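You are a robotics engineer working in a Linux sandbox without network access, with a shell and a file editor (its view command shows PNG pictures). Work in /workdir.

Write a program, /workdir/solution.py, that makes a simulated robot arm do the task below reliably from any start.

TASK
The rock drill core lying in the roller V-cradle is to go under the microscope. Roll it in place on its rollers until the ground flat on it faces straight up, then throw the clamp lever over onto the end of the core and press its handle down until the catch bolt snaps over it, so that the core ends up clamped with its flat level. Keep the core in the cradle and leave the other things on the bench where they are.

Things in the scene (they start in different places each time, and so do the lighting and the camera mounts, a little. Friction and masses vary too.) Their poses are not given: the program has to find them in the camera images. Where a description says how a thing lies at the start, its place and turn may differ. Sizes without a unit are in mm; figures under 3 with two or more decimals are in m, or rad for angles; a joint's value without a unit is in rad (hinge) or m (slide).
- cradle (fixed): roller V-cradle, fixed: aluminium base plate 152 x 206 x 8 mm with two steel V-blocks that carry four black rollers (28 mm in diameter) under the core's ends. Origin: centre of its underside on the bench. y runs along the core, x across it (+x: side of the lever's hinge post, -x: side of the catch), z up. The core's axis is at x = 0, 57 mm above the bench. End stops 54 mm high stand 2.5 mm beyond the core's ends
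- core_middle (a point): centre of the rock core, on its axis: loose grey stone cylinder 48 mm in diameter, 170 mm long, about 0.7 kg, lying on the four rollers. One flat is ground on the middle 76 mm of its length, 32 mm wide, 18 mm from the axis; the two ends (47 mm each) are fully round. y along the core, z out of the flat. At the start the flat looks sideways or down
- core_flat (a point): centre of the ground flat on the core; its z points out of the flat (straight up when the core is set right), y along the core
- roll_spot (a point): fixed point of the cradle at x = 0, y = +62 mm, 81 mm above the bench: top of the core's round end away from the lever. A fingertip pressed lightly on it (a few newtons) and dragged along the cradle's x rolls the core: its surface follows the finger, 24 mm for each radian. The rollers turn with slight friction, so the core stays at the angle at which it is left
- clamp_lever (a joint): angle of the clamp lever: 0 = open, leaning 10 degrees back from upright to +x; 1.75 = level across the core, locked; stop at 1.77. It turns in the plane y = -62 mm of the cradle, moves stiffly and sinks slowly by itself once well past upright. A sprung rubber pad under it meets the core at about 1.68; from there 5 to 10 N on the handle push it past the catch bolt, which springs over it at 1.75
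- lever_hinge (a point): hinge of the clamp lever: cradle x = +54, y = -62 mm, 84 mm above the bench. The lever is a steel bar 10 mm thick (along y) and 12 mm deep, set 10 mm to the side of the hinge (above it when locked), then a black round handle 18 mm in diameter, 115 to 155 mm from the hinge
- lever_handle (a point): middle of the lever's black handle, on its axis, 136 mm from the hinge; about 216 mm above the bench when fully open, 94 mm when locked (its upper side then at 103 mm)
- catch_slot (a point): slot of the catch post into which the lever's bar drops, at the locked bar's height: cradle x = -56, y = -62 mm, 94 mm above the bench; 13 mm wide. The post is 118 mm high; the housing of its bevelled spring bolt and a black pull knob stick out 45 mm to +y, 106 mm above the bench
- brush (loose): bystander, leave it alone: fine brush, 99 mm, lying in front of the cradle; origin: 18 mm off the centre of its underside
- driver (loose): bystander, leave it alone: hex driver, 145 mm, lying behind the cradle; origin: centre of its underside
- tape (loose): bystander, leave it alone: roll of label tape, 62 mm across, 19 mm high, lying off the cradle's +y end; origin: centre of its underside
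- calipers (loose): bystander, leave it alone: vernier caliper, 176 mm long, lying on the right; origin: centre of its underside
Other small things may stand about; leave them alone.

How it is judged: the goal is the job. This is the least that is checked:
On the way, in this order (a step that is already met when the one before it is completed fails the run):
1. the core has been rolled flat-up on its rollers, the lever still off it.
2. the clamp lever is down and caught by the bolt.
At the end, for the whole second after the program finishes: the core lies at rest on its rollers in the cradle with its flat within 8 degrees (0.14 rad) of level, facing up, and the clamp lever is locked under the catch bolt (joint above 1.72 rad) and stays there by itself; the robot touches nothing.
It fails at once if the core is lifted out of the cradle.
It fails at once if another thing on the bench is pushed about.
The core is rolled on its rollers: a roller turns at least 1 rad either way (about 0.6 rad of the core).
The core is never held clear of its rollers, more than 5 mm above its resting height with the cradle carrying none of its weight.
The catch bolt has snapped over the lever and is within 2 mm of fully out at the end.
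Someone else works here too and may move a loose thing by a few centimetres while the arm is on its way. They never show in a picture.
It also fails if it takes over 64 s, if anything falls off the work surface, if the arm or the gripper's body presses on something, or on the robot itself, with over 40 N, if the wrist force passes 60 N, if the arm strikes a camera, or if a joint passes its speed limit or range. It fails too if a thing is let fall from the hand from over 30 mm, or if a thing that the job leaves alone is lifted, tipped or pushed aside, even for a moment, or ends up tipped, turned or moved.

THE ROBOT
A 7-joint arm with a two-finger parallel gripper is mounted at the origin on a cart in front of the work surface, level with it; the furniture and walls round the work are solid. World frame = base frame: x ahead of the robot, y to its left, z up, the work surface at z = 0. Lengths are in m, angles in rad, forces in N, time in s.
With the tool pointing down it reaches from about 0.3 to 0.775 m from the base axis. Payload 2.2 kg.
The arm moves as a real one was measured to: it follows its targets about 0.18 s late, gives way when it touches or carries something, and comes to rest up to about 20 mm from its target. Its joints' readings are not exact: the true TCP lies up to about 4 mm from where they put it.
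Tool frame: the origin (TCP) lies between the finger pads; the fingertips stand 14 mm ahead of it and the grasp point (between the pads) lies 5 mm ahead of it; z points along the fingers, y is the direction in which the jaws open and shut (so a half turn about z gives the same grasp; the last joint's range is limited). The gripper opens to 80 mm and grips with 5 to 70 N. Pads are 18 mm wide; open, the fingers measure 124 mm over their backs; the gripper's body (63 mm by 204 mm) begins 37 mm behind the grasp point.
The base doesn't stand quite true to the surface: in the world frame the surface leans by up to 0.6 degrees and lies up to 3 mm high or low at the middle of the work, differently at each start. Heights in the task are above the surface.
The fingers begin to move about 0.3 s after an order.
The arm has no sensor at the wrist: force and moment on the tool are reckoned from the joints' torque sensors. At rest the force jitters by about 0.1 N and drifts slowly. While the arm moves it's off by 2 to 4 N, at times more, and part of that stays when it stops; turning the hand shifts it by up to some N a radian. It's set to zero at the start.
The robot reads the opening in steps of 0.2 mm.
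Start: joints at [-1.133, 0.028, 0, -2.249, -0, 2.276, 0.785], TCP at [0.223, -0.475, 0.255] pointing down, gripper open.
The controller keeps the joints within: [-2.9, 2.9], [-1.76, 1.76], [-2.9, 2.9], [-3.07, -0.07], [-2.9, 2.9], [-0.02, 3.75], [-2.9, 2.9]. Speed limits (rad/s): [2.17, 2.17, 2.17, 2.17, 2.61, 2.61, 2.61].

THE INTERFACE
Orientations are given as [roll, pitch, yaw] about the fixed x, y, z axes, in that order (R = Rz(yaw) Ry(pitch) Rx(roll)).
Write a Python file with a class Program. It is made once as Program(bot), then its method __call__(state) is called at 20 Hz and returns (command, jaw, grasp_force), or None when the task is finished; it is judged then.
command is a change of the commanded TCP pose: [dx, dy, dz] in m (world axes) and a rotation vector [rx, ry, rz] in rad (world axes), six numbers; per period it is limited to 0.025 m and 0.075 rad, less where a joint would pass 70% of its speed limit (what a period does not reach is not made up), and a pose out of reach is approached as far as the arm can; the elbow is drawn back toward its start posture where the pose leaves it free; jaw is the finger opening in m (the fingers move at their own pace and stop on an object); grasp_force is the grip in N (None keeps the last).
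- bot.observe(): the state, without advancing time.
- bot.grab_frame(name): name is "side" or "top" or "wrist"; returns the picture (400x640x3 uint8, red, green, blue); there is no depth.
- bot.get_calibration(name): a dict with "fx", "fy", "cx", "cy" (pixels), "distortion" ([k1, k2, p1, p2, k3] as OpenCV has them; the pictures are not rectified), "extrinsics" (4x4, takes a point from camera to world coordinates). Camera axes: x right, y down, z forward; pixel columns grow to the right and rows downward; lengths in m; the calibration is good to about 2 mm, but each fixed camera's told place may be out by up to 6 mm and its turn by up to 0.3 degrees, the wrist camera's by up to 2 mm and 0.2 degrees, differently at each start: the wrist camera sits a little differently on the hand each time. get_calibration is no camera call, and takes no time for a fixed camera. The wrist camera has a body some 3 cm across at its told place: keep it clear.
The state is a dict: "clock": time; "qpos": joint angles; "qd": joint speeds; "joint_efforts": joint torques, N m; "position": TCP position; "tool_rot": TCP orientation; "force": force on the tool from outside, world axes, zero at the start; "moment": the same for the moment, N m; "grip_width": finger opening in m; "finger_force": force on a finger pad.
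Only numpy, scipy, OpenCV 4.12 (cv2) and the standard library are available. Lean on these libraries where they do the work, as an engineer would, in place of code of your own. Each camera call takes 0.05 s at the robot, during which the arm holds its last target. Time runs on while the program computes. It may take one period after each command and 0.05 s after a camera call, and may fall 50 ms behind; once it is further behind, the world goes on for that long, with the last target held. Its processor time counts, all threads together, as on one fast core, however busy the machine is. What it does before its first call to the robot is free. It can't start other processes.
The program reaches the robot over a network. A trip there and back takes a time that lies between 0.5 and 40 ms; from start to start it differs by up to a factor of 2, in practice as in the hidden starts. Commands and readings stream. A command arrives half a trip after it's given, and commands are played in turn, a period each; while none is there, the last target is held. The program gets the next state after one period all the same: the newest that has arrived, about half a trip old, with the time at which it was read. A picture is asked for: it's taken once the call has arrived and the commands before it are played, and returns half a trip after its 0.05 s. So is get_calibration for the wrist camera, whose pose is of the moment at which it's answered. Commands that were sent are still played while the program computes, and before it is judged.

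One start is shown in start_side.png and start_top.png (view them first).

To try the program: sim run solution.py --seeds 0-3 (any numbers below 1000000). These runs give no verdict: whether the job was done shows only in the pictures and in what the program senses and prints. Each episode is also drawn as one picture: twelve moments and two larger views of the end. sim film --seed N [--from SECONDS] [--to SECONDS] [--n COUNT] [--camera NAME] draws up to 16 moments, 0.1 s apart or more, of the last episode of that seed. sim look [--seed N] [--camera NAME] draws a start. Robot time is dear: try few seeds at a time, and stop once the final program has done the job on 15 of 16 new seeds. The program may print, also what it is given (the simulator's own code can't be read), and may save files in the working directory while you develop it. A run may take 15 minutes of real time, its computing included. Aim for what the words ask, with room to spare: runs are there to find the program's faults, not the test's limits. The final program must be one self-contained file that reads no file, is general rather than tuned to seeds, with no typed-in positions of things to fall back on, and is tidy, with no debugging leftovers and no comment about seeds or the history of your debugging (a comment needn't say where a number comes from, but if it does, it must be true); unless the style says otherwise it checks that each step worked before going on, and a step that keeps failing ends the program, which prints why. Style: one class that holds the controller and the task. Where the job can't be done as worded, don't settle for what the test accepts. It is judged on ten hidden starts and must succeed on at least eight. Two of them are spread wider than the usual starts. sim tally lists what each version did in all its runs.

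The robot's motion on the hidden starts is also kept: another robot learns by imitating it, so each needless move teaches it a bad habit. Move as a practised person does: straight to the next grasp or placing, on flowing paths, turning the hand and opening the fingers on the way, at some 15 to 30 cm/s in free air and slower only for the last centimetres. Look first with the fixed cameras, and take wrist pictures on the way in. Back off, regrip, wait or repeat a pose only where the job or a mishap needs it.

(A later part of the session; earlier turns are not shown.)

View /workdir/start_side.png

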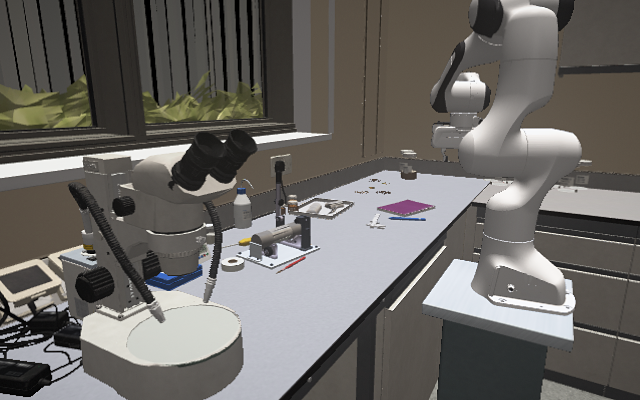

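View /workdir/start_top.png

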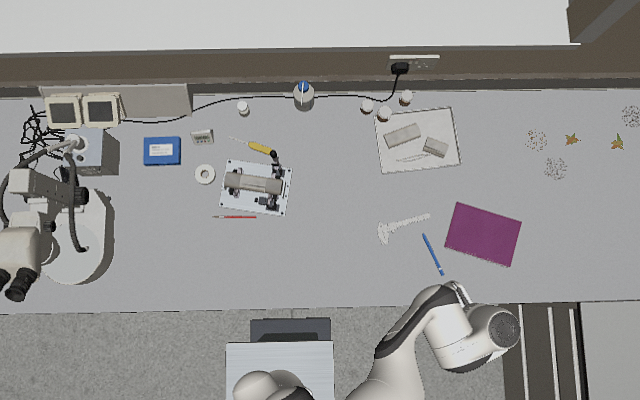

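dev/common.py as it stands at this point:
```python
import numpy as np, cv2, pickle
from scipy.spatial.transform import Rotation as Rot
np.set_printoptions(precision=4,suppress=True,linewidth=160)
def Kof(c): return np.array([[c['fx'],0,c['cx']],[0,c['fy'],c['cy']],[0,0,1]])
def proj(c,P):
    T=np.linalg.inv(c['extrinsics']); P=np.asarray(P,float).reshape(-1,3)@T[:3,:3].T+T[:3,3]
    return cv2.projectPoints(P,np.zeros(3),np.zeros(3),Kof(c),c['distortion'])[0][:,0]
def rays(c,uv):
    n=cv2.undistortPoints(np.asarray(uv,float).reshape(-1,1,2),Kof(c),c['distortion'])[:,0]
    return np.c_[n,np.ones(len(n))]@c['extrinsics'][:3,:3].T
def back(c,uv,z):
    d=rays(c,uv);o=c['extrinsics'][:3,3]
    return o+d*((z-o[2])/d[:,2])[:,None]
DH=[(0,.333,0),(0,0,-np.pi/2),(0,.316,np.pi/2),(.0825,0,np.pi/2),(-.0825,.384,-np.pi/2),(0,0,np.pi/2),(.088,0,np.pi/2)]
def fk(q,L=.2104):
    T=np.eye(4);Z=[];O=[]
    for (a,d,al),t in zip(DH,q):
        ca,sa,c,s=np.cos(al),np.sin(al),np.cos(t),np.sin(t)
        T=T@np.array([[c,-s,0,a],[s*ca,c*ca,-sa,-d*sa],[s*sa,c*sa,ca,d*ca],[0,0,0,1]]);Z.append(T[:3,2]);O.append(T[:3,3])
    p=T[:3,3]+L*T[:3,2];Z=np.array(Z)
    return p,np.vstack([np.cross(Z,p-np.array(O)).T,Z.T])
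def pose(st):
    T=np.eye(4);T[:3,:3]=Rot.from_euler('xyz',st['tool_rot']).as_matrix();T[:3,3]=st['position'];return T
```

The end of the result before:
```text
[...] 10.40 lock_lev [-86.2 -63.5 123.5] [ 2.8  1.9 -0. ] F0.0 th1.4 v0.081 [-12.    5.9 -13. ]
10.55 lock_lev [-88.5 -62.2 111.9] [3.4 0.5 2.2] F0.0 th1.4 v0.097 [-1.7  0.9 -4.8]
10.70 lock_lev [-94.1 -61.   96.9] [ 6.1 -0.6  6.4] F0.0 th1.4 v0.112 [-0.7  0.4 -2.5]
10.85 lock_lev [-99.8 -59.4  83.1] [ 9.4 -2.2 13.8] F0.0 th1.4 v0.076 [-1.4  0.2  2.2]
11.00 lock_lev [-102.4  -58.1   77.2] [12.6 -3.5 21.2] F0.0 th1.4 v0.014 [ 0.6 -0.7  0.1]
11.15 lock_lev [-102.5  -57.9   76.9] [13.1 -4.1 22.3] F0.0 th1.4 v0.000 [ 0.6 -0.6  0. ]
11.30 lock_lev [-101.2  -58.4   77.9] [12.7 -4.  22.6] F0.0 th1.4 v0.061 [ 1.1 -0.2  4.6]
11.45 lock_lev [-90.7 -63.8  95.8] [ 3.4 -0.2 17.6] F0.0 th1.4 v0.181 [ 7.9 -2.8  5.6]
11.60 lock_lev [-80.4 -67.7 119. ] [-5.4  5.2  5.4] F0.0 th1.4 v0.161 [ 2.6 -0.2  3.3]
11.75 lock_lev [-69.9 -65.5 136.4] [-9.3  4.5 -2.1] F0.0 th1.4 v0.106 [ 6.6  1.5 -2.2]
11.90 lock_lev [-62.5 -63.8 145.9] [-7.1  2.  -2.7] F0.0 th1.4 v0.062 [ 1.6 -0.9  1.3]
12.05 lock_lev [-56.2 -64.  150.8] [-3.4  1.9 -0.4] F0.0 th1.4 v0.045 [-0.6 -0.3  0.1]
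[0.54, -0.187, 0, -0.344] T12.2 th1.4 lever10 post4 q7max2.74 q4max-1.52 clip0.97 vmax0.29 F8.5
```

```bash
cd /workdir; mkdir -p dev/runs; cat > dev/wrap.txt <<'E'

import pickle, os, time
_P = Program
class _Spy:
    def __init__(s, bot): s.bot = bot; s.top = {}
    def observe(s): return s.bot.observe()
    def get_calibration(s, n):
        s.top[n + '_cal'] = c = s.bot.get_calibration(n); return c
    def grab_frame(s, n):
        im = s.bot.grab_frame(n)
        if n != 'wrist': s.top[n] = im
        return im
class Program(_P):
    def __init__(s, bot):
        _P.__init__(s, _Spy(bot)); s.log = []; s.pics = []
    def phase(s):
        g = s.job; n = []
        while g is not None: n.append(g.__name__); g = g.gi_yieldfrom
        return '/'.join(n[1:])
    def look(s):
        b = s.state; c0 = s.cradle.copy(); se = s.search
        _P.look(s)
        s.pics.append(dict(im=s.picture, before=b, after=s.state, seen=s.seen_from, c0=c0, search=se, cradle=s.cradle.copy(), flat=s.flat, i=len(s.log)))
    def __call__(s, st):
        t = time.process_time(); r = _P.__call__(s, st); t = time.process_time() - t
        s.log.append(dict(st=s.state, cradle=s.cradle.copy(), stance=s.stance, exp=s.expected(), tip=s.tip(s.tcp_pose(s.state)), target=s.target, trim=s.trim, ph=s.phase(), cpu=t, rolled=s.rolled(s.tcp_pose(s.state))))
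        if r is None:
            i = len(os.listdir('/workdir/dev/runs'))
            pickle.dump(dict(log=s.log, pics=s.pics, top=s.bot.top, mount=s.mount, turn=s.roll_turn), open(f'/workdir/dev/runs/r{i}.pkl', 'wb')); print('saved', i)
        return r
E
cat > dev/go.sh <<'E'
cd /workdir; cat solution.py dev/wrap.txt > dev/logged.py; sim run dev/logged.py --seeds $1
E
cat > dev/show.py <<'E'
from common import *
import sys
d=pickle.load(open(f'/workdir/dev/runs/r{sys.argv[1]}.pkl','rb'));step=int(sys.argv[2]) if len(sys.argv)>2 else 1
a,b=(float(sys.argv[3]),float(sys.argv[4])) if len(sys.argv)>3 else (0,99)
pi={p['i']:p for p in d['pics']}
f=lambda v,n=1:' '.join(f'{x:6.{n}f}' for x in v)
for i,l in enumerate(d['log']):
    if i in pi:p=pi[i];print('   PIC',f"{p['before']['clock']:.3f} {p['after']['clock']:.3f}",f(p['cradle']*1000),None if p['flat'] is None else round(np.degrees(p['flat']),1))
    if step and i%step==0 and a<l['st']['clock']<b:print(f"{l['st']['clock']:.2f} {l['ph'][:4]}/{l['ph'][-5:]}",f(l['tip']*1000),'|',f((l['exp'][:3]-l['tip'])*1000),'|',f(Rot.from_euler('z',-l['cradle'][3]).apply(l['st']['force'])),f"| {np.degrees(l['rolled']/.024):.1f}")
print('cpu max',max(l['cpu'] for l in d['log']),'turn',d['turn'],'q7',max(l['st']['qpos'][6] for l in d['log']))
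ims=[cv2.putText(p['im'][:,:,::-1].copy(),f"{p['after']['clock']:.1f} {'-' if p['flat'] is None else round(np.degrees(p['flat']),1)}",(5,390),0,1,(0,0,255),2) for p in d['pics']];ims=[cv2.resize(i,None,fx=.75,fy=.75,interpolation=3) for i in ims];ims+=[ims[0]*0]*(-len(ims)%4)
cv2.imwrite('/workdir/dev/a.png',np.vstack([np.hstack(ims[i:i+4]) for i in range(0,len(ims),4)]))
E
sh dev/go.sh 3; python dev/show.py 0 1 2.3 99
```

View /workdir/dev/a.png

```text
seed 3: ran (13.57 s)
  peaks (forces smoothed over 0.04 s; joint_speed as a share of its limit): {'wrist_N': 6.55, 'joint_speed': 0.43}
  printed:
    Stopped: the flat does not come level
    saved 0
seed 3 drawn, picture: /workdir/pics/film_3_3.png
1 run
   PIC 1.708 1.758  586.6 -154.9   -3.6 -163.2 -122.9
   PIC 2.158 2.217  587.8 -150.8   -2.9 -166.9 67.0
2.32 appr/glide  -64.9   20.8  178.9 |   -0.8    3.5    3.0 |   -1.2   -3.0   -1.7 | -92.8
2.37 appr/glide  -57.7   27.5  174.7 |   -0.7    2.2    3.0 |   -0.8   -2.7   -2.4 | -92.8
2.42 appr/glide  -50.8   33.7  170.7 |   -0.6    0.8    2.8 |   -0.0   -2.9   -2.1 | -92.8
2.47 appr/glide  -44.3   39.0  166.6 |   -0.6   -0.2    2.5 |    0.6   -2.4   -2.9 | -92.8
2.52 appr/glide  -38.3   43.5  162.5 |   -0.5   -0.8    2.1 |    0.1   -2.4   -2.1 | -92.8
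2.57 appr/glide  -32.7   47.2  158.3 |   -0.3   -1.1    1.8 |   -0.5   -2.6   -1.0 | -88.4
2.62 appr/glide  -27.7   50.2  154.0 |   -0.2   -1.1    1.6 |   -1.0   -1.4   -1.2 | -69.6
2.67 appr/glide  -23.3   52.6  149.6 |   -0.1   -1.0    1.6 |   -1.4   -2.1   -1.9 | -56.8
   PIC 2.717 2.767  586.8 -148.4   -1.9 -156.8 74.0
2.77 leve/glide  -14.6   53.7  139.4 |   -1.9    1.5    2.7 |   -0.6   -2.3   -1.4 | -34.9
2.82 leve/glide  -12.2   54.6  134.5 |   -1.5    2.0    3.1 |    0.6   -3.3   -1.3 | -29.2
2.87 leve/glide  -10.5   55.5  129.8 |   -0.6    2.1    3.2 |   -0.2   -3.1   -0.6 | -25.0
2.92 leve/glide   -7.4   56.8  125.7 |   -0.6    1.7    2.7 |   -0.6   -3.2   -1.0 | -17.6
2.97 leve/glide   -3.3   58.4  121.9 |   -1.0    0.8    1.8 |   -0.0   -2.6   -1.9 | -8.0
3.02 leve/glide    0.7   60.0  118.1 |   -1.2   -0.2    1.0 |    0.6   -2.6   -2.2 | 1.7
3.07 leve/glide    4.7   61.4  114.2 |   -1.2   -1.0    0.4 |    0.1   -1.8   -1.5 | 11.3
3.12 leve/glide    8.6   62.4  110.1 |   -1.0   -1.6   -0.0 |    1.0   -2.5   -1.4 | 20.5
3.17 leve/glide   12.4   63.1  105.9 |   -0.8   -2.0   -0.2 |    0.8   -2.8   -0.9 | 29.5
3.22 leve/glide   15.8   63.5  101.7 |   -0.6   -2.0   -0.2 |    1.2   -2.8   -0.7 | 37.7
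3.27 leve/glide   18.7   63.5   97.4 |   -0.2   -1.8    0.2 |    0.7   -3.1   -1.4 | 44.8
3.32 leve/glide   20.9   63.2   93.2 |    0.2   -1.4    0.6 |    0.1   -3.1   -1.0 | 50.5
3.37 leve/glide   22.4   62.8   89.3 |    0.7   -0.9    1.2 |    0.2   -2.5   -2.0 | 54.4
3.42 leve/glide   23.1   62.3   85.7 |    1.1   -0.3    1.6 |    0.1   -3.1   -1.6 | 56.3
3.47 leve/glide   22.9   61.9   82.5 |    1.4    0.2    2.1 |    0.0   -2.7   -1.6 | 55.8
3.52 leve/glide   22.1   61.5   80.0 |    1.6    0.6    2.3 |    1.3   -2.7   -1.4 | 53.5
3.57 leve/troke   21.8   61.4   78.8 |    0.9    0.6    1.7 |   -0.6   -2.4    4.6 | 52.8
3.62 leve/troke   22.6   61.6   79.0 |   -0.8    0.4    0.2 |   -1.3   -2.8    0.7 | 55.0
3.67 leve/troke   23.3   61.5   79.0 |   -1.6    0.5   -0.1 |   -0.5   -2.9   -0.9 | 56.8
3.72 leve/troke   22.9   61.6   78.5 |   -1.2    0.4    0.4 |    1.0   -2.8    2.5 | 55.7
   PIC 3.767 3.817  586.6 -145.2   -2.4 -154.1 -7.4
3.82 leve/glide   23.7   58.4   78.8 |   -2.4    3.6    0.4 |    2.1   -3.1    4.6 | 57.8
3.87 leve/glide   23.4   58.4   79.0 |   -2.5    3.6    0.5 |    2.7   -3.1    2.0 | 56.9
3.92 leve/glide   22.9   58.4   79.7 |   -1.5    3.6    1.3 |    0.4   -3.4   -1.5 | 55.6
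   PIC 3.967 4.025  587.0 -145.0   -1.8 -153.5 -10.3
4.03 leve/glide   23.1   59.9   82.8 |    0.1    2.1    2.8 |   -0.2   -2.0   -4.0 | 56.1
4.08 leve/glide   23.5   61.2   85.4 |    0.4    0.8    2.5 |   -1.1   -2.5   -3.0 | 57.4
4.12 leve/glide   23.9   62.4   88.1 |    0.1   -0.4    1.9 |    0.4   -2.7   -2.4 | 58.3
4.17 leve/glide   22.6   63.4   90.3 |    0.4   -1.4    1.4 |    0.6   -2.1   -2.7 | 54.7
4.22 leve/glide   20.6   64.2   92.3 |    0.4   -2.2    0.9 |    0.8   -2.2   -2.1 | 49.7
4.28 leve/glide   17.7   64.7   93.8 |    0.8   -2.7    0.4 |    1.2   -1.7   -2.5 | 42.3
4.33 leve/glide   14.4   64.9   95.0 |    1.1   -2.9   -0.1 |    0.2   -1.8   -2.4 | 34.4
4.38 leve/glide   11.2   64.7   95.7 |    1.1   -2.7   -0.7 |    0.1   -2.5   -1.2 | 26.7
4.42 leve/glide    8.1   64.3   95.9 |    0.8   -2.3   -1.2 |   -0.4   -2.2   -1.0 | 19.3
4.47 leve/glide    5.3   63.7   95.4 |    0.4   -1.7   -1.5 |   -0.4   -2.2   -0.3 | 12.6
4.53 leve/glide    2.7   63.0   94.3 |    0.1   -1.0   -1.6 |   -0.4   -2.5    0.4 | 6.5
4.58 leve/glide    0.6   62.4   92.7 |   -0.3   -0.4   -1.6 |   -0.8   -2.3   -0.0 | 1.5
4.62 leve/glide   -0.9   61.9   90.6 |   -0.6    0.1   -1.4 |   -0.6   -1.3    0.2 | -2.1
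4.67 leve/glide   -1.7   61.5   88.4 |   -0.7    0.5   -1.3 |   -1.5   -1.6    0.0 | -4.0
4.72 leve/glide   -1.6   61.4   86.0 |   -0.9    0.6   -1.1 |   -1.1   -1.6    0.5 | -3.9
4.78 leve/troke   -1.7   61.5   83.6 |   -0.7    0.5   -0.7 |   -1.7   -1.4   -0.4 | -4.1
4.83 leve/troke   -1.9   61.6   81.4 |   -0.3    0.4   -0.0 |   -1.5   -0.6    0.4 | -4.4
4.88 leve/troke   -2.4   61.7   79.8 |    0.2    0.3    1.2 |   -1.0   -0.7    5.9 | -5.7
4.92 leve/troke   -2.4   61.7   79.7 |    0.2    0.3    1.3 |   -1.4   -1.3    5.2 | -5.7
   PIC 4.975 5.025  586.7 -145.9   -1.8 -153.0 73.3
5.03 leve/glide   -2.2   62.7   79.7 |    0.5   -0.7    1.3 |   -2.0   -1.1    5.7 | -5.1
5.08 leve/glide   -2.0   62.7   79.9 |    0.9   -0.7    1.3 |   -2.2   -1.1    4.0 | -4.8
5.12 leve/glide   -2.0   62.7   80.0 |    0.8   -0.7    2.7 |   -1.2   -1.4    1.8 | -4.7
   PIC 5.175 5.225  586.9 -146.0   -1.6 -152.9 73.6
5.22 leve/glide   -2.7   63.1   82.5 |    1.5   -1.1    4.8 |   -0.9   -0.3   -3.3 | -6.4
5.28 leve/glide   -2.7   63.2   85.6 |    1.6   -1.2    4.2 |   -1.4    0.1   -3.6 | -6.4
5.33 leve/glide   -2.3   63.2   89.2 |    1.9   -1.2    2.6 |   -1.4   -0.7   -2.7 | -5.6
5.38 leve/glide   -0.1   63.1   92.5 |    1.3   -1.1    0.7 |   -2.0   -0.9   -2.5 | -0.4
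5.42 leve/glide    3.4   63.0   94.9 |   -0.0   -1.0   -0.9 |   -1.2   -1.1   -2.3 | 8.2
5.47 leve/glide    7.1   62.7   96.4 |   -0.9   -0.7   -2.1 |   -0.6   -1.1   -1.6 | 17.0
5.53 leve/glide   10.7   62.3   96.8 |   -1.3   -0.3   -2.8 |   -0.0   -0.9   -2.1 | 25.5
5.58 leve/glide   14.0   61.9   96.3 |   -1.3    0.1   -2.9 |    0.0   -0.7   -1.3 | 33.3
5.62 leve/glide   16.9   61.7   94.9 |   -1.1    0.3   -2.5 |    0.5   -1.1   -1.6 | 40.5
5.67 leve/glide   19.5   61.5   92.9 |   -0.6    0.5   -1.9 |    1.0   -1.1   -0.8 | 46.8
5.72 leve/glide   21.5   61.3   90.5 |   -0.2    0.7   -1.0 |    1.7   -1.1   -0.5 | 52.0
5.78 leve/glide   23.1   61.2   87.9 |    0.1    0.8   -0.0 |    2.2   -1.2   -0.3 | 56.1
5.83 leve/glide   23.6   61.1   85.1 |    0.6    0.9    0.9 |    3.0   -1.0   -0.3 | 57.5
5.88 leve/glide   23.0   60.9   82.4 |    1.2    1.1    1.6 |    2.0   -1.3   -1.6 | 55.9
5.92 leve/glide   22.1   60.7   80.2 |    1.4    1.3    2.0 |    1.8   -1.1   -1.9 | 53.5
5.97 leve/troke   21.4   60.6   78.8 |    1.1    1.4    1.8 |    2.1   -0.9    3.1 | 51.8
6.03 leve/troke   22.2   60.7   78.9 |   -0.5    1.3    0.4 |    0.2   -1.2    1.0 | 53.8
6.08 leve/troke   22.8   60.8   79.0 |   -1.3    1.2    0.0 |    1.4   -0.7   -0.7 | 55.4
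6.12 leve/troke   22.4   60.8   78.6 |   -0.9    1.2    0.4 |    3.0   -1.0    1.7 | 54.4
   PIC 6.175 6.233  586.3 -145.3   -2.3 -154.5 -8.6
6.23 leve/glide   22.8   60.2   79.1 |   -1.8    1.8    0.2 |    4.4   -1.2    4.1 | 55.4
6.28 leve/glide   22.4   60.2   79.3 |   -1.6    1.8    0.5 |    5.0   -1.2    2.6 | 54.2
6.33 leve/glide   21.8   60.2   79.9 |   -0.4    1.8    1.4 |    2.5   -1.4   -0.7 | 52.7
   PIC 6.383 6.433  586.6 -145.5   -2.1 -154.3 74.6
6.43 leve/glide   22.4   61.1   83.2 |    0.6    0.9    2.4 |    1.1   -1.1   -2.5 | 54.4
6.48 leve/glide   23.2   61.6   86.0 |    0.7    0.4    1.9 |    1.0   -0.7   -2.4 | 56.5
6.53 leve/glide   24.0   62.2   88.6 |    0.6   -0.2    0.5 |    0.4   -0.4   -0.7 | 58.7
6.58 leve/glide   25.1   62.7   89.9 |   -0.0   -0.7   -0.7 |    0.7   -0.1   -0.6 | 61.8
6.63 leve/glide   25.4   62.9   89.4 |   -0.1   -0.9   -1.2 |    1.1    0.3   -0.1 | 62.6
6.68 leve/glide   24.9   62.9   87.8 |    0.2   -0.9   -1.3 |    0.3   -0.3    0.6 | 61.2
6.73 leve/glide   24.3   62.8   85.6 |    0.3   -0.8   -1.1 |    1.0    0.1    1.0 | 59.4
6.78 leve/glide   23.3   62.6   83.1 |    0.4   -0.6   -0.7 |    1.1   -0.4    0.8 | 56.7
6.83 leve/troke   22.3   62.5   80.9 |    0.5   -0.5   -0.3 |    0.0   -0.7    0.3 | 54.1
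6.88 leve/troke   21.9   62.3   79.3 |    0.2   -0.3   -0.2 |   -0.2    0.4    4.8 | 52.9
6.93 leve/troke   22.4   62.5   79.4 |   -0.5   -0.5   -0.5 |   -0.4   -0.6    2.7 | 54.4
6.98 leve/troke   22.2   62.4   79.2 |   -0.3   -0.4   -0.4 |    0.6   -0.4    4.2 | 53.9
   PIC 7.033 7.092  586.2 -145.3   -2.3 -154.7 75.2
7.09 leve/troke   22.3   62.4   79.2 |   -0.9   -0.4   -0.2 |    2.5   -1.0    5.8 | 54.2
7.14 leve/troke   22.0   62.4   79.4 |   -1.3   -0.4   -0.1 |    2.8   -1.0    3.8 | 53.3
7.19 leve/troke   21.2   62.4   79.6 |   -1.6   -0.4    0.1 |    3.5   -0.9    4.0 | 51.2
7.24 leve/troke   19.8   62.4   79.8 |   -1.8   -0.4    0.4 |    4.7   -1.2    4.2 | 47.5
7.29 leve/troke   17.6   62.3   80.1 |   -1.9   -0.3    0.5 |    3.8   -1.7    3.6 | 42.2
7.34 leve/troke   14.7   62.2   80.3 |   -1.9   -0.2    0.7 |    3.3   -1.7    3.1 | 35.2
7.39 leve/troke   11.3   62.2   80.2 |   -1.6   -0.2    0.8 |    2.4   -1.8    0.9 | 27.0
7.44 leve/troke    8.1   62.2   79.9 |   -1.2   -0.2    1.1 |    1.7   -2.0    3.8 | 19.3
   PIC 7.492 7.542  586.3 -145.7   -2.0 -154.0 39.8
7.54 leve/troke    4.2   62.6   80.1 |   -1.7   -0.6    0.9 |    2.9   -1.8    2.5 | 9.9
7.59 leve/troke    2.2   62.6   80.1 |   -1.8   -0.6    0.9 |    3.4   -2.5    2.2 | 5.3
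7.64 leve/troke    0.3   62.5   80.1 |   -1.6   -0.5    0.9 |    3.2   -2.2    1.9 | 0.7
7.69 leve/troke   -1.6   62.5   80.0 |   -1.3   -0.5    1.0 |    3.4   -1.6    2.5 | -3.9
7.74 leve/troke   -3.2   62.5   80.0 |   -1.1   -0.5    1.0 |    3.4   -1.9    2.3 | -7.7
7.79 leve/troke   -4.5   62.5   80.0 |   -1.0   -0.5    1.0 |    3.2   -1.4    1.9 | -10.7
7.84 leve/troke   -5.5   62.5   80.1 |   -1.0   -0.5    0.9 |    3.5   -1.5    1.9 | -13.1
7.89 leve/troke   -6.3   62.4   80.1 |   -1.0   -0.4    0.9 |    3.6   -1.6    1.9 | -15.1
7.94 leve/troke   -7.0   62.4   80.1 |   -1.0   -0.4    0.9 |    3.8   -1.6    2.3 | -16.8
7.99 leve/troke   -7.7   62.4   80.1 |   -0.9   -0.4    0.9 |    3.4   -1.3    2.1 | -18.4
8.04 leve/troke   -8.4   62.4   80.1 |   -0.9   -0.4    0.9 |    3.7   -1.4    2.6 | -20.0
8.09 leve/glide   -9.0   62.4   80.1 |   -0.9   -0.4    0.9 |    3.5   -1.6    2.5 | -21.5
8.14 leve/glide   -9.7   62.4   80.1 |   -0.8   -0.4    0.9 |    3.4   -1.7    2.1 | -23.1
8.19 leve/glide  -10.2   62.4   80.4 |   -0.4   -0.4    1.8 |    2.9   -2.4   -1.2 | -24.3
8.24 leve/glide  -10.6   62.4   81.6 |    0.0   -0.4    2.5 |    1.5   -2.0   -3.7 | -25.3
   PIC 8.292 8.342  586.6 -146.4   -1.4 -153.6 -10.1
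8.34 leve/glide  -11.6   63.1   86.8 |    1.0   -1.1    1.7 |    0.8   -2.5   -3.4 | -27.6
8.39 leve/glide  -11.5   63.0   90.4 |    1.0   -1.0   -0.0 |    1.0   -2.7   -3.5 | -27.5
8.44 leve/glide  -11.3   63.0   93.5 |    1.3   -1.0   -1.5 |    0.2   -2.4   -2.7 | -26.9
8.49 leve/glide   -9.8   62.9   95.5 |    0.9   -0.9   -2.6 |   -0.5   -2.2   -3.4 | -23.3
8.54 leve/glide   -7.8   62.6   95.9 |    0.6   -0.6   -3.1 |   -0.8   -2.0   -3.1 | -18.7
8.59 leve/glide   -6.1   62.3   95.1 |    0.5   -0.3   -3.0 |   -0.5   -1.3   -2.9 | -14.5
8.64 leve/glide   -4.6   62.0   93.3 |    0.7    0.0   -2.6 |   -0.2   -1.1   -2.5 | -10.9
8.69 leve/glide   -3.7   61.7   90.8 |    1.1    0.3   -1.8 |   -0.1   -1.2   -1.5 | -8.8
8.74 leve/glide   -3.6   61.4   87.7 |    1.7    0.6   -0.8 |   -0.3   -0.1   -1.4 | -8.6
8.79 leve/glide   -4.2   61.2   84.5 |    2.5    0.8    0.2 |    0.3   -0.5   -1.5 | -10.1
8.84 leve/troke   -4.8   61.1   81.7 |    2.8    0.9    1.0 |    0.0   -0.5   -2.0 | -11.4
8.89 leve/troke   -4.7   61.1   79.8 |    2.6    0.9    1.4 |   -1.5   -0.1    1.9 | -11.1
8.94 leve/troke   -4.0   61.2   79.7 |    1.9    0.8    1.2 |   -0.9   -0.8    0.1 | -9.5
8.99 leve/troke   -3.9   61.2   79.7 |    1.8    0.8    1.3 |   -0.6   -0.3    1.6 | -9.4
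   PIC 9.042 9.100  586.5 -146.1   -1.8 -153.4 -8.3
9.10 leve/troke   -3.8   60.9   79.9 |    2.2    1.1    1.1 |   -1.4   -0.4    3.0 | -9.0
9.15 leve/troke   -3.4   60.9   80.0 |    2.4    1.1    1.0 |   -1.9   -0.8    1.7 | -8.0
9.20 leve/troke   -2.9   61.0   79.9 |    2.5    1.0    1.1 |   -2.2   -0.7    2.7 | -6.8
9.25 leve/troke   -2.4   61.0   79.8 |    2.7    1.0    1.2 |   -2.5   -1.1    3.8 | -5.8
9.30 leve/troke   -2.0   61.0   79.8 |    2.8    1.0    1.2 |   -2.8   -0.8    3.2 | -4.8
9.35 leve/glide   -1.6   61.0   79.8 |    3.0    1.0    1.2 |   -3.3   -0.9    3.0 | -3.8
9.40 leve/glide   -1.1   61.0   79.8 |    3.1    1.0    1.2 |   -3.3   -1.1    2.8 | -2.6
9.45 leve/glide   -0.6   61.0   80.1 |    2.7    1.0    2.1 |   -2.6   -1.3   -0.1 | -1.3
9.50 leve/glide   -0.2   61.0   80.9 |    2.4    1.0    3.3 |   -1.1   -0.8   -3.1 | -0.6
   PIC 9.550 9.600  586.6 -146.1   -1.7 -153.6 9.8
9.60 leve/glide    0.6   61.4   85.6 |    1.6    0.6    2.9 |   -0.6   -0.7   -3.7 | 1.4
9.65 leve/glide    1.0   61.6   89.0 |    1.2    0.4    1.3 |   -0.1   -0.9   -3.9 | 2.4
9.70 leve/glide    1.4   61.8   92.2 |    0.8    0.2   -0.5 |   -0.3   -1.1   -2.2 | 3.3
9.75 leve/glide    1.9   62.1   93.8 |    0.3   -0.1   -2.0 |    0.3   -1.4   -1.4 | 4.5
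9.80 leve/glide    1.8   62.4   93.2 |    0.3   -0.4   -2.5 |    0.3   -1.3   -1.7 | 4.4
9.85 leve/glide    1.6   62.6   91.4 |    0.4   -0.6   -2.5 |    0.0   -1.2   -1.5 | 3.9
9.90 leve/glide    1.4   62.7   88.8 |    0.6   -0.7   -2.0 |    0.2   -1.4   -0.6 | 3.4
9.95 leve/glide    1.3   62.7   85.9 |    0.7   -0.7   -1.4 |    0.5   -1.0    0.4 | 3.1
10.00 leve/troke    1.3   62.5   83.1 |    0.8   -0.5   -0.6 |    0.4   -0.9    0.1 | 3.0
10.05 leve/troke    1.2   62.4   80.9 |    0.8   -0.4    0.2 |    0.2   -0.5   -0.4 | 3.0
10.10 leve/troke    1.3   62.3   79.9 |    0.8   -0.3    1.1 |   -1.3    0.1    4.9 | 3.1
10.15 leve/troke    1.3   62.3   79.9 |    0.7   -0.3    1.1 |   -1.3   -0.2    4.3 | 3.2
   PIC 10.200 10.250  586.4 -146.0   -1.9 -153.8 10.6
10.25 leve/troke    1.5   62.3   80.0 |    0.0   -0.3    1.0 |   -1.0   -0.4    5.7 | 3.6
10.30 leve/troke    1.4   62.2   80.0 |   -0.4   -0.2    1.0 |    1.2   -0.5    3.7 | 3.2
10.35 leve/troke    1.1   62.2   80.1 |   -0.9   -0.2    0.9 |    1.6   -0.6    3.0 | 2.7
10.40 leve/troke    1.1   62.3   80.0 |   -1.5   -0.3    1.0 |    1.2   -0.5    4.0 | 2.5
10.45 leve/troke    1.1   62.3   80.0 |   -2.1   -0.3    1.0 |    1.0   -0.6    4.2 | 2.6
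10.50 leve/troke    1.0   62.3   80.0 |   -2.6   -0.3    1.0 |    1.4   -0.6    4.1 | 2.4
10.55 leve/troke    0.9   62.3   80.0 |   -3.2   -0.3    1.0 |    1.7   -0.4    3.9 | 2.2
10.60 leve/troke    0.6   62.3   80.0 |   -3.5   -0.3    1.0 |    1.6   -0.3    3.9 | 1.5
10.65 leve/troke    0.2   62.3   79.9 |   -3.6   -0.3    1.1 |    1.9   -0.4    3.4 | 0.4
10.70 leve/troke   -0.5   62.3   79.9 |   -3.6   -0.3    1.1 |    2.3   -0.7    3.3 | -1.2
10.75 leve/glide   -1.3   62.3   79.9 |   -3.4   -0.3    1.1 |    2.7   -0.8    3.0 | -3.0
10.80 leve/glide   -2.1   62.3   79.8 |   -3.1   -0.3    1.2 |    2.7   -0.7    3.1 | -5.1
10.85 leve/glide   -2.8   62.2   80.2 |   -2.6   -0.2    2.0 |    1.9   -0.7   -0.1 | -6.6
10.90 leve/glide   -3.4   62.2   81.4 |   -2.0   -0.2    2.7 |    0.7   -0.8   -2.4 | -8.0
   PIC 10.950 11.008  586.6 -146.3   -1.5 -153.9 -9.5
11.01 leve/glide   -4.6   62.4   87.3 |   -0.8   -0.4    1.5 |    0.8   -0.9   -3.4 | -10.9
11.06 leve/glide   -4.7   62.4   90.8 |   -0.6   -0.4   -0.2 |    0.2   -1.2   -2.5 | -11.2
11.11 leve/glide   -4.6   62.3   93.7 |   -0.3   -0.3   -1.8 |    0.8   -1.2   -2.2 | -11.0
11.16 leve/glide   -3.6   62.4   95.0 |   -0.6   -0.4   -2.8 |    0.4   -1.3   -2.3 | -8.6
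11.21 leve/glide   -2.9   62.4   94.3 |   -0.4   -0.4   -3.0 |    0.3   -1.4   -1.7 | -6.9
11.26 leve/glide   -2.5   62.3   92.5 |   -0.0   -0.3   -2.7 |   -0.1   -1.3   -1.7 | -5.9
11.31 leve/glide   -2.3   62.1   89.7 |    0.4   -0.1   -2.0 |    0.6   -1.8   -1.8 | -5.6
11.36 leve/glide   -2.7   61.9   86.5 |    0.9    0.1   -1.0 |    0.1   -1.2   -1.6 | -6.4
11.41 leve/troke   -3.1   61.8   83.4 |    1.2    0.2    0.0 |    0.0   -1.6   -1.7 | -7.4
11.46 leve/troke   -3.2   61.6   80.8 |    1.2    0.4    0.8 |   -0.2   -1.2   -2.5 | -7.6
11.51 leve/troke   -2.9   61.7   79.5 |    0.9    0.3    1.6 |   -2.4   -0.9    4.3 | -6.9
11.56 leve/troke   -2.7   61.7   79.6 |    0.7    0.3    1.4 |   -1.5   -1.4    1.8 | -6.5
   PIC 11.608 11.658  586.4 -146.0   -1.9 -153.7 -8.4
11.66 leve/troke   -2.5   61.5   79.8 |    1.0    0.5    1.2 |   -1.8   -1.3    3.3 | -6.1
11.71 leve/troke   -2.3   61.5   80.0 |    1.4    0.5    1.0 |   -2.5   -1.4    1.5 | -5.4
11.76 leve/troke   -2.0   61.5   79.9 |    1.7    0.5    1.1 |   -2.6   -1.5    2.3 | -4.8
11.81 leve/troke   -1.9   61.5   79.8 |    2.1    0.5    1.2 |   -3.0   -1.7    3.0 | -4.4
11.86 leve/troke   -1.7   61.5   79.9 |    2.6    0.5    1.1 |   -3.0   -1.6    2.4 | -4.0
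11.91 leve/troke   -1.5   61.5   79.9 |    3.0    0.5    1.1 |   -3.0   -1.5    2.2 | -3.5
11.96 leve/troke   -1.1   61.5   79.9 |    3.2    0.5    1.1 |   -3.0   -1.3    2.4 | -2.6
12.01 leve/glide   -0.6   61.5   79.9 |    3.3    0.5    1.1 |   -3.4   -1.4    2.4 | -1.4
12.06 leve/glide    0.0   61.5   79.9 |    3.2    0.5    1.1 |   -3.6   -1.6    2.4 | 0.1
12.11 leve/glide    0.8   61.5   80.2 |    2.7    0.5    2.0 |   -2.1   -1.6   -1.2 | 1.8
12.16 leve/glide    1.1   61.5   81.0 |    2.3    0.5    3.1 |   -1.3   -1.1   -4.9 | 2.7
   PIC 12.208 12.267  586.8 -146.1   -1.2 -153.1 8.8
12.27 /    1.9   61.6   85.5 |    1.5    0.4    3.3 |    0.1   -1.6   -4.5 | 4.5
cpu max 0.03517649899999997 turn -1.5707963267948966 q7 2.4828053099960896
```

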